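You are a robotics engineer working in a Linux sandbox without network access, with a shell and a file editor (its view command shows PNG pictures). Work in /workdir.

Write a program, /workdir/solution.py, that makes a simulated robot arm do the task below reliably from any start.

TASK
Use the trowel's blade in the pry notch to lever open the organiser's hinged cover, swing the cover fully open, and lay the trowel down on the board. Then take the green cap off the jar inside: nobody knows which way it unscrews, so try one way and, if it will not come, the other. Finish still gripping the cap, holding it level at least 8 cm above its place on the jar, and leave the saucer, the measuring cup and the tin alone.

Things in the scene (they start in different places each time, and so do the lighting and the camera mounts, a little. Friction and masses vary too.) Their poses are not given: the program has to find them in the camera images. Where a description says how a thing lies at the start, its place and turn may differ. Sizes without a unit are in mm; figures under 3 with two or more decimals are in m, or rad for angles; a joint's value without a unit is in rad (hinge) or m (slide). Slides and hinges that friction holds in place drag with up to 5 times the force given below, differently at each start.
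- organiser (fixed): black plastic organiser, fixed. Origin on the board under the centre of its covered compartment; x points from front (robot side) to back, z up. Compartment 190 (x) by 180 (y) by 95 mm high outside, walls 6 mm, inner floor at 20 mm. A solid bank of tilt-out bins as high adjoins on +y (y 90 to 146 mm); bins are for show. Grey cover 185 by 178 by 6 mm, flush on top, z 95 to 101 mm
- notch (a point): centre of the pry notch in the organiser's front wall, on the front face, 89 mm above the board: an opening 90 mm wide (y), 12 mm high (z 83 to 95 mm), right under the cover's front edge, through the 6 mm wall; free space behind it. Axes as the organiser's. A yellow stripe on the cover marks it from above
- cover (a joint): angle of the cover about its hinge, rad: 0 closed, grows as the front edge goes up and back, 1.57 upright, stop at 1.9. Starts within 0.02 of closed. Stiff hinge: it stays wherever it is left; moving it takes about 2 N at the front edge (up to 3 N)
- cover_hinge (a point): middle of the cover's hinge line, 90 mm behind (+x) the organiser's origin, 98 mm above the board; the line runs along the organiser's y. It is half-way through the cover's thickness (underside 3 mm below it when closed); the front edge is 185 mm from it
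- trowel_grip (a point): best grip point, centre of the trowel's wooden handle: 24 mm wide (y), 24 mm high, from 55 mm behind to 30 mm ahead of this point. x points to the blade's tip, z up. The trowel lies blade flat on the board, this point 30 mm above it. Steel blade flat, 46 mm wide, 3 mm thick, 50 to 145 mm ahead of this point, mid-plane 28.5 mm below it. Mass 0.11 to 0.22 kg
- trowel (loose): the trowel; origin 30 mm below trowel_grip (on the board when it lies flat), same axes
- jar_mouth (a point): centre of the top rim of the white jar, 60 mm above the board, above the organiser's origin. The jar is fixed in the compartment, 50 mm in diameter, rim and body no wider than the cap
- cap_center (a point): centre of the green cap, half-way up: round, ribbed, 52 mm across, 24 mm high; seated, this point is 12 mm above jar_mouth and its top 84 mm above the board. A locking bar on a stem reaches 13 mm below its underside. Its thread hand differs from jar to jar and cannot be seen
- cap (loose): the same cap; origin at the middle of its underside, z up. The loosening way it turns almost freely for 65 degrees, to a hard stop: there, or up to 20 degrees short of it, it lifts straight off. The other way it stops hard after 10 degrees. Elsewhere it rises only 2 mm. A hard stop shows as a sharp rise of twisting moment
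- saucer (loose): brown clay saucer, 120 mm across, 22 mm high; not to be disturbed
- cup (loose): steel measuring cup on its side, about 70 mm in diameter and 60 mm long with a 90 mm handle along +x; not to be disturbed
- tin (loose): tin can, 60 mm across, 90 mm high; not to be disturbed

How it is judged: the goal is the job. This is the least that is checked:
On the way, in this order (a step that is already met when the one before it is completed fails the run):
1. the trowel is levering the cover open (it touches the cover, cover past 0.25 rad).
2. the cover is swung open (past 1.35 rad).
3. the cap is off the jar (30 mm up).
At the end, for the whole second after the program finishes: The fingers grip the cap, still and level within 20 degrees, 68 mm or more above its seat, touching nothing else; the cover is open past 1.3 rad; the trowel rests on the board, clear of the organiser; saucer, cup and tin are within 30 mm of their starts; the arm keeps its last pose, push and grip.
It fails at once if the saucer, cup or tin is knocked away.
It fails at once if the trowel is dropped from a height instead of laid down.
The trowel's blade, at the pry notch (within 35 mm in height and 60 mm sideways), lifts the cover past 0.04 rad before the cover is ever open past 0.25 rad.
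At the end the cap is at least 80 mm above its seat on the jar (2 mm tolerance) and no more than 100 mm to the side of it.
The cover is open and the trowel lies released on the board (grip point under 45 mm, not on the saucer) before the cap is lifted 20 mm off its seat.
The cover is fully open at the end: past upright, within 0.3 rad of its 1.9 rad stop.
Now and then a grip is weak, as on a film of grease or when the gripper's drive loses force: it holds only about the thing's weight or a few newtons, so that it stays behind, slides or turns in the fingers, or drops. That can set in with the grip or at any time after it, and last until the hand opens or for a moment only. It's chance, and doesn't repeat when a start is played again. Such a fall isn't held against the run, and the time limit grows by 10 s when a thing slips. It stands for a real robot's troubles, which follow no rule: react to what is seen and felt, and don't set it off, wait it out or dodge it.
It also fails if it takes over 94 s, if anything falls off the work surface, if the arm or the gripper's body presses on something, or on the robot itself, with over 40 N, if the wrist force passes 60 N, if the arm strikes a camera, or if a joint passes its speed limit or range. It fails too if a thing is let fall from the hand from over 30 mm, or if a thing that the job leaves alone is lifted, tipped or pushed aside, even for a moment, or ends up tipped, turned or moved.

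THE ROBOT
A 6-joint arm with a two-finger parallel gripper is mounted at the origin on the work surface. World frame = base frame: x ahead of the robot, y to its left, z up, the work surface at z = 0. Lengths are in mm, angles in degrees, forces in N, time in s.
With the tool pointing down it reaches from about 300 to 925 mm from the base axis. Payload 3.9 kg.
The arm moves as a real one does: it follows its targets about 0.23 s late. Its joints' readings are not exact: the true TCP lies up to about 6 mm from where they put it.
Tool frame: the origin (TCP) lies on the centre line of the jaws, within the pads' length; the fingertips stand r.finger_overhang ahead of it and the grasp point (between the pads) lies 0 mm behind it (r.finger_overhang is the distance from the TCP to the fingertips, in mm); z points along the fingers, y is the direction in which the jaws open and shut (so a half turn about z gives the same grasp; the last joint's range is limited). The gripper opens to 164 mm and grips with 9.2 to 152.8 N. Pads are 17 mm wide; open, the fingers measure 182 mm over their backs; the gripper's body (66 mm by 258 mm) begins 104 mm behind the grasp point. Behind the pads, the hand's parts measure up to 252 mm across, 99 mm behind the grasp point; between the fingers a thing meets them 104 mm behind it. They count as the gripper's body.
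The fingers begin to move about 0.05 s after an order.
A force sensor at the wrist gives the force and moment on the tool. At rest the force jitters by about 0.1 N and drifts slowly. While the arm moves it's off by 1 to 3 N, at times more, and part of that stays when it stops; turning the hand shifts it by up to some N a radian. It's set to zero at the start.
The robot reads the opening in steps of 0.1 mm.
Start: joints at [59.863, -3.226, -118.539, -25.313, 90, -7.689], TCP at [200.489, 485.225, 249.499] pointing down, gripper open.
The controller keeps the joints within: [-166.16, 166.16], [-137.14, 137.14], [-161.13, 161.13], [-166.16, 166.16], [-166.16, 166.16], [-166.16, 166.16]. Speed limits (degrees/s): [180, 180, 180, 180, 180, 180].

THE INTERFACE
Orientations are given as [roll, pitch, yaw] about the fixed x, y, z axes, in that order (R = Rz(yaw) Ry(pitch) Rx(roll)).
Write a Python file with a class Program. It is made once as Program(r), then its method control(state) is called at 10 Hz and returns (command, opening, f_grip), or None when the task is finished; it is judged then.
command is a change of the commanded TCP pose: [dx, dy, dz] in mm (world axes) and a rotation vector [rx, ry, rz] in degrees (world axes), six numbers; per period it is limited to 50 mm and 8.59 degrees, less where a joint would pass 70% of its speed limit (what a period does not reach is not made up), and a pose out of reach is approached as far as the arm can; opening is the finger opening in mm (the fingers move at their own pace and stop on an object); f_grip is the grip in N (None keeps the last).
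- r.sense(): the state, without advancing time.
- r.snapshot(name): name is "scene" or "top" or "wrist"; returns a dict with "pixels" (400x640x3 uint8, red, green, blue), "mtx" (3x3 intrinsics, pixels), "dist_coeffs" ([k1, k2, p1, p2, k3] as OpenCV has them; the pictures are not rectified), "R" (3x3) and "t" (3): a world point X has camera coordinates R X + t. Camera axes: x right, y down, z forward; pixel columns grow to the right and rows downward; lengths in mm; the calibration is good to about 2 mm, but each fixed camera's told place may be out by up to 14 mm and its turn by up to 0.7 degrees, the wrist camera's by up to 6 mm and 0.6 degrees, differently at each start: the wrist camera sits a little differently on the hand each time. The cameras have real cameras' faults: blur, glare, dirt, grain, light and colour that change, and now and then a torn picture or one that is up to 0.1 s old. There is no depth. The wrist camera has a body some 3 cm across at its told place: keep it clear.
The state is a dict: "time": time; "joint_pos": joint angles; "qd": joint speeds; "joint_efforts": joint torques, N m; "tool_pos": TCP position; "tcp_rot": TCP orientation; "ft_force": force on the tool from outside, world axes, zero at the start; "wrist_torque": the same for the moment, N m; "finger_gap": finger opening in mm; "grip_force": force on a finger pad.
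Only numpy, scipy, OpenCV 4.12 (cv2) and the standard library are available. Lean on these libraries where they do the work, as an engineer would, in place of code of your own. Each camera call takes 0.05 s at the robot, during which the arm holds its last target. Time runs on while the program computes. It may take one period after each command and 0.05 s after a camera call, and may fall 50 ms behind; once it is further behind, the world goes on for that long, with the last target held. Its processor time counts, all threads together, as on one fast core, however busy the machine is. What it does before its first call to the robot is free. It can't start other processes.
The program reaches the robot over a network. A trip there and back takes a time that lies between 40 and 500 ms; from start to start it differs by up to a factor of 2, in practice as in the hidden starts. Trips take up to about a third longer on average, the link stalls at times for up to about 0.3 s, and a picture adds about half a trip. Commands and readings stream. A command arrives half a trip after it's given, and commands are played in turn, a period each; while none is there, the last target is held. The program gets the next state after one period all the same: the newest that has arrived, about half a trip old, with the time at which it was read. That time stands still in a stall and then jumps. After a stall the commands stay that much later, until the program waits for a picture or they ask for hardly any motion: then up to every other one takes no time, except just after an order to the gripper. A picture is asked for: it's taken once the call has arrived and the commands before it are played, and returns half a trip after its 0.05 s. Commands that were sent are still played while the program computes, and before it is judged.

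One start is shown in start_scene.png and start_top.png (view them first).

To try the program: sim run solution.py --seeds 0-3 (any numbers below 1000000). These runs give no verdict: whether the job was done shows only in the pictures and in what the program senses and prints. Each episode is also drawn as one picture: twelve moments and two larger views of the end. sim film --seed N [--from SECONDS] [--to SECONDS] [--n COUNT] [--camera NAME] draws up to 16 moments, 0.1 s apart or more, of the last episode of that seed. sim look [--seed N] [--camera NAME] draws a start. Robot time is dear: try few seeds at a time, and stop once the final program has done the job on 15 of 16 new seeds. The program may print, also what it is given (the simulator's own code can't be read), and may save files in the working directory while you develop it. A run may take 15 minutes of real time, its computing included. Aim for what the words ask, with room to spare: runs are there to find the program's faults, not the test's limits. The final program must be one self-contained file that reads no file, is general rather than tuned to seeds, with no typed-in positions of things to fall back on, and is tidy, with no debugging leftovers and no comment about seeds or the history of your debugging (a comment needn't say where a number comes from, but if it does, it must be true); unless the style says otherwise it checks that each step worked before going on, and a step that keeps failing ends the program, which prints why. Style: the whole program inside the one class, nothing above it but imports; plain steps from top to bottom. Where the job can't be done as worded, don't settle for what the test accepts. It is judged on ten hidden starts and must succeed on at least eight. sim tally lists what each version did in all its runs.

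View /workdir/start_scene.png

View /workdir/start_top.png

```bash
cd /workdir; ls -la; sim --help; sim run --help; sim look --help; sim film --help; nproc; python3 -c "import cv2,scipy,numpy;print(cv2.__version__,scipy.__version__,numpy.__version__)"
```

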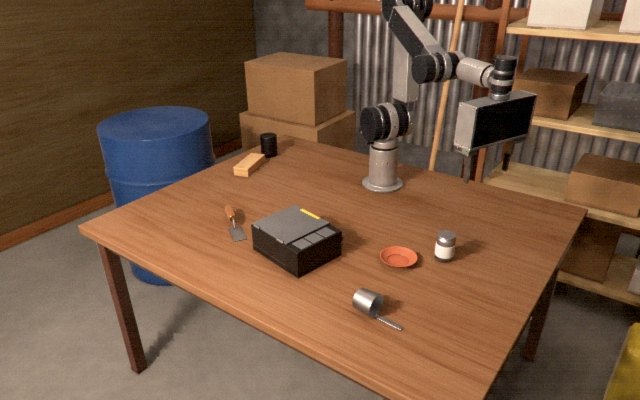

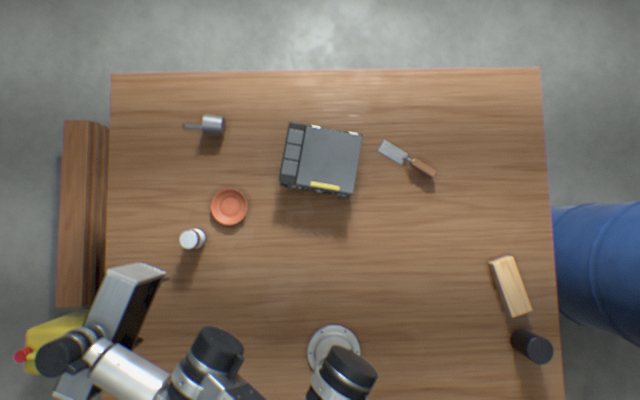

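```text
total 748
drwxr-xr-x  3 agent agent   4096 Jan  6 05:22 .
drwxr-xr-x 23 root  root    4096 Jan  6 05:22 ..
drwxr-xr-x  2 agent agent   4096 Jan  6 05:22 pics
-rw-r--r--  1 agent agent 412098 Jan  1  1970 start_scene.png
-rw-r--r--  1 agent agent 336729 Jan  1  1970 start_top.png
usage: sim [-h] {run,look,film,tally} ...

positional arguments:
  {run,look,film,tally}

options:
  -h, --help            show this help message and exit
usage: sim run [-h] [--seeds SEEDS] [--film] program

positional arguments:
  program

options:
  -h, --help     show this help message and exit
  --seeds SEEDS
  --film
usage: sim look [-h] [--seed SEED] [--camera CAMERA]

options:
  -h, --help       show this help message and exit
  --seed SEED
  --camera CAMERA
usage: sim film [-h] [--seed SEED] [--from START] [--to STOP] [--n N]
                [--camera CAMERA]

options:
  -h, --help       show this help message and exit
  --seed SEED
  --from START
  --to STOP
  --n N
  --camera CAMERA
4
4.12.0 1.16.1 2.3.5
```

```bash
cd /workdir; for s in 0 1 2 3 4 5 6 7; do sim look --seed $s --camera top; done; sim look --seed 0 --camera wrist; sim look --seed 1; ls pics; sim tally
```

```text
picture: /workdir/pics/look_1.png
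picture: /workdir/pics/look_2.png
picture: /workdir/pics/look_3.png
picture: /workdir/pics/look_4.png
picture: /workdir/pics/look_5.png
picture: /workdir/pics/look_6.png
picture: /workdir/pics/look_7.png
picture: /workdir/pics/look_8.png
picture: /workdir/pics/look_9.png
picture: /workdir/pics/look_10.png
look_1.png
look_10.png
look_2.png
look_3.png
look_4.png
look_5.png
look_6.png
look_7.png
look_8.png
look_9.png
no runs yet
```

```bash
cd /workdir; python3 -c "
import cv2,numpy as np
I=[cv2.imread(f'pics/look_{i}.png') for i in range(1,11)]
print([i.shape for i in I])
cv2.imwrite('m.png',np.vstack([np.hstack(I[0:3]),np.hstack(I[3:6]),np.hstack(I[6:9])]))"
```

View /workdir/m.png

```text
[(400, 640, 3), (400, 640, 3), (400, 640, 3), (400, 640, 3), (400, 640, 3), (400, 640, 3), (400, 640, 3), (400, 640, 3), (400, 640, 3), (400, 640, 3)]
```

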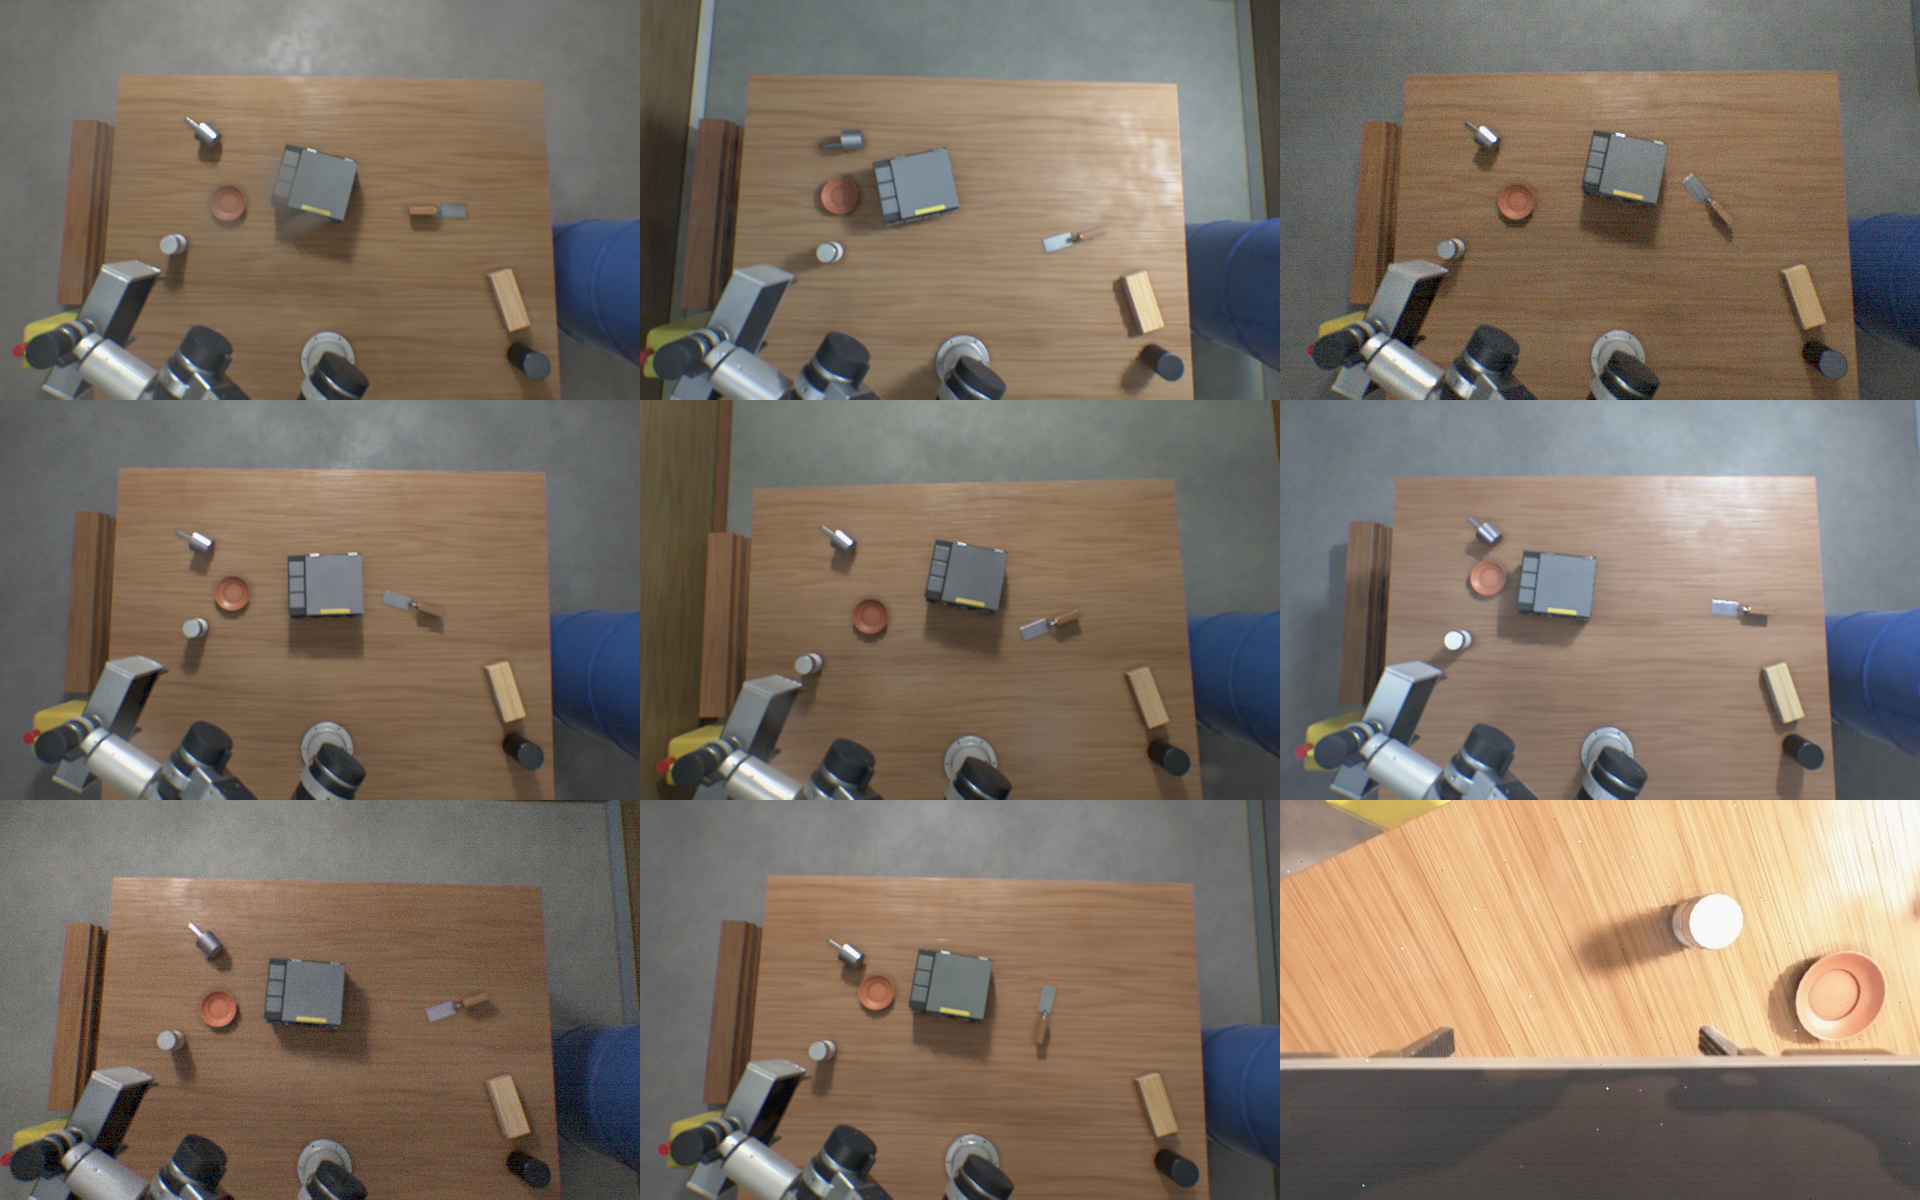

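```bash
cd /workdir; mkdir -p d; cat > probe.py <<'E'
import numpy as np, pickle, time, os
from scipy.spatial.transform import Rotation as Ro
class Program:
    def __init__(s,r):
        s.r=r; s.g=s.run(); s.log=[]; s.tag=str(int(time.time()*1000)%100000000)
        print(s.tag,[a for a in dir(r) if not a.startswith('_')], r.finger_overhang)
    def control(s,st):
        s.st=st
        return next(s.g,None)
    def snap(s,n):
        d=s.r.snapshot(n); d['st']=s.r.sense(); d['name']=n; s.log.append(d)
    def go(s,p,yaw,op=164):
        R=Ro.from_euler('xyz',[180,0,yaw],degrees=True)
        dp=np.array(p)-s.p; dr=(R*s.R.inv()).as_rotvec(degrees=True)
        n=int(max(np.linalg.norm(dp)/30,np.linalg.norm(dr)/6,3))
        for i in range(n):
            yield list(dp/n)+list(dr/n),op,None
        s.p=np.array(p,float); s.R=R
        for i in range(10):
            yield [0]*6,op,None
            print(i,round(s.st['time'],2),np.round(s.st['tool_pos'],2),np.round(s.st['tcp_rot'],2),np.round(s.st['ft_force'],2),np.round(s.st['wrist_torque'],3))
        print(np.round(s.st['joint_pos'],2))
    def run(s):
        print(s.st)
        s.p=np.array(s.st['tool_pos']); s.R=Ro.from_euler('xyz',s.st['tcp_rot'],degrees=True)
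        for n in ['top','scene','wrist']:
            s.snap(n); d=s.log[-1]; print(n,d['mtx'],d['dist_coeffs'],d['R'],-np.array(d['R']).T@d['t'],d['st']['time'])
        d=s.log[-1]; c=-np.array(d['R']).T@d['t']; print('cam in tool',s.R.inv().apply(c-s.p), s.R.inv().as_matrix()@np.array(d['R']).T)
        y0=s.st['tcp_rot'][2]
        yield from s.go([480,30,260],180 if abs(y0)>90 else 0)
        s.snap('wrist');s.snap('scene')
        yield from s.go([450,-280,220],180 if abs(y0)>90 else 0)
        s.snap('wrist');s.snap('scene')
        pickle.dump(s.log,open(f'd/p{s.tag}.pkl','wb'))
E
sim run probe.py --seeds 0
```

```text
seed 0: ran (6.79 s)
  peaks (forces smoothed over 0.04 s; joint_speed as a share of its limit): {'wrist_N': 2.96, 'joint_speed': 0.23}
  printed:
    12999656 ['PlanningError', 'finger_overhang', 'sense', 'snapshot'] 11.0
    {'time': 0.0, 'joint_pos': array([  59.86120698,   -3.22274655, -118.57328389,  -25.28860952,
             90.00035272,   -7.69283202]), 'qd': array([ 0.04168291, -0.05373296, -0.03161263, -0.03196133, -0.04336267,
            0.00887408]), 'joint_efforts': array([ 5.32969266e-03, -3.14328310e+01,  2.94801078e+01, -7.78834658e+00,
           -1.80866473e-02,  2.94761875e-03]), 'tool_pos': array([200.30327294, 484.87984651, 249.05290425]), 'tcp_rot': array([-1.79991361e+02,  6.13232526e-02,  6.75540434e+01]), 'ft_force': array([0., 0., 0.]), 'wrist_torque': array([-5.83304669e-05, -8.20728304e-04,  4.96467086e-04]), 'grip_force': 0.0, 'finger_gap': 164.04}
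    top [[366.73   0.   320.78]
     [  0.   366.79 191.74]
     [  0.     0.     1.  ]] [-3.283e-02  3.659e-02 -2.300e-04  3.000e-05 -1.260e-02] [[ 0.00536771 -0.99998504 -0.00104767]
     [-0.99440696 -0.00522725 -0.10548687]
     [ 0.10547981  0.00160803 -0.99442014]] [ 415.29914001   27.09456315 1236.45681912] 0.1
    scene [[493.22222222   0.         314.94444444]
     [  0.         493.22222222 219.16666667]
     [  0.           0.           1.        ]] [0.0107 0.     0.     0.     0.    ] [[-0.59885485  0.80073583  0.01396446]
     [ 0.38559891  0.30357694 -0.87129474]
     [-0.7019162  -0.5163944  -0.49056139]] [1687.92519441  888.94392913  897.59419445] 0.2083
    wrist [[360.71111111   0.         319.5       ]
     [  0.         361.66666667 199.5       ]
     [  0.           0.           1.        ]] [-0.06652  0.06     0.       0.       0.     ] [[ 9.24342000e-01 -3.81564173e-01  8.06212120e-04]
     [-3.73780091e-01 -9.05056330e-01  2.02882929e-01]
     [-7.66831895e-02 -1.87834558e-01 -9.79202669e-01]] [242.94590679 543.05736341 470.61084972] 0.3167
    cam in tool [  69.81428297   17.16574837 -221.63538497] [[ 2.66941422e-04 -9.79419579e-01 -2.01834627e-01]
     [ 9.99999506e-01  6.82346432e-05  9.91459929e-04]
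     [-9.57283152e-04 -2.01834792e-01  9.79419114e-01]]
    0 2.12 [453.75  75.   259.18] [-1.7999e+02  2.0000e-02  6.4200e+00] [ 0.12 -0.72  0.12] [-0.104 -0.09  -0.016]
    1 2.23 [467.07  52.55 259.71] [1.7999e+02 1.0000e-02 3.1500e+00] [ 1.48 -3.47  0.32] [-0.314 -0.212 -0.026]
    2 2.32 [473.46  40.85 259.8 ] [1.7999e+02 2.0000e-02 1.4800e+00] [ 1.29 -1.32  0.84] [-0.221 -0.144 -0.024]
    3 2.42 [477.03  34.85 260.1 ] [ 1.7999e+02 -1.0000e-02  6.4000e-01] [ 1.13 -1.21 -0.29] [-0.115 -0.085 -0.023]
    4 2.52 [478.75  32.24 260.27] [ 1.7999e+02 -4.0000e-02  2.6000e-01] [ 0.58 -1.11 -0.27] [-0.078 -0.059 -0.013]
    5 2.62 [479.45  31.22 260.35] [ 1.7999e+02 -4.0000e-02  1.2000e-01] [ 1.05 -0.88 -0.26] [-0.053 -0.058 -0.009]
    6 2.73 [479.82  30.83 260.43] [ 1.7999e+02 -6.0000e-02  7.0000e-02] [ 0.92 -0.59 -0.6 ] [-0.034 -0.05  -0.007]
    7 2.82 [479.97  30.61 260.43] [ 1.7999e+02 -6.0000e-02  4.0000e-02] [ 0.9  -0.69 -0.34] [-0.044 -0.047 -0.01 ]
    8 2.92 [480.07  30.48 260.42] [ 1.7999e+02 -6.0000e-02  2.0000e-02] [ 0.95 -0.64 -0.33] [-0.044 -0.047 -0.01 ]
    9 3.02 [480.12  30.39 260.43] [ 1.7999e+02 -6.0000e-02  1.0000e-02] [ 0.84 -0.67 -0.19] [-0.049 -0.035 -0.014]
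    [  -4.77  -10.34 -122.68  -22.39   89.99   -4.77]
    0 4.35 [ 456.6  -229.59  227.06] [ 1.8e+02 -5.0e-02 -6.0e-02] [ 0.96 -2.16 -1.37] [-0.135 -0.06  -0.016]
    1 4.44 [ 453.86 -253.63  223.87] [ 1.8e+02 -4.0e-02 -9.0e-02] [ 0.62 -3.86 -0.57] [-0.373 -0.031 -0.005]
    2 4.55 [ 451.56 -269.04  221.67] [-1.7999e+02 -3.0000e-02 -1.0000e-01] [ 1.04 -1.56 -0.97] [-0.229 -0.016  0.008]
    3 4.65 [ 450.72 -275.16  220.99] [ 1.8e+02 -5.0e-02 -6.0e-02] [ 0.7  -1.45 -0.51] [-0.125 -0.028 -0.01 ]
    4 4.75 [ 450.43 -277.64  220.7 ] [ 1.7999e+02 -6.0000e-02 -2.0000e-02] [ 0.54 -1.22  0.04] [-0.083 -0.041 -0.007]
    5 4.85 [ 450.33 -278.7   220.61] [ 1.7999e+02 -6.0000e-02  1.0000e-02] [ 0.72 -0.91 -0.32] [-0.059 -0.046 -0.013]
    6 4.94 [ 450.26 -279.11  220.53] [ 1.7999e+02 -6.0000e-02  1.0000e-02] [ 0.78 -0.53 -0.16] [-0.048 -0.037 -0.015]
    7 5.05 [ 450.25 -279.38  220.49] [ 1.7999e+02 -6.0000e-02  1.0000e-02] [ 0.57 -0.62 -0.26] [-0.043 -0.038 -0.009]
    8 5.15 [ 450.25 -279.51  220.49] [ 1.7999e+02 -6.0000e-02  1.0000e-02] [ 0.46 -0.65 -0.36] [-0.046 -0.034 -0.004]
    9 5.25 [ 450.23 -279.57  220.47] [ 1.7999e+02 -6.0000e-02  0.0000e+00] [ 0.55 -0.86 -0.2 ] [-0.065 -0.037 -0.009]
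    [ -39.47   -0.43 -121.2   -30.83   90.03  -39.47]
seed 0 drawn, picture: /workdir/pics/film_1_0.png
1 run
```

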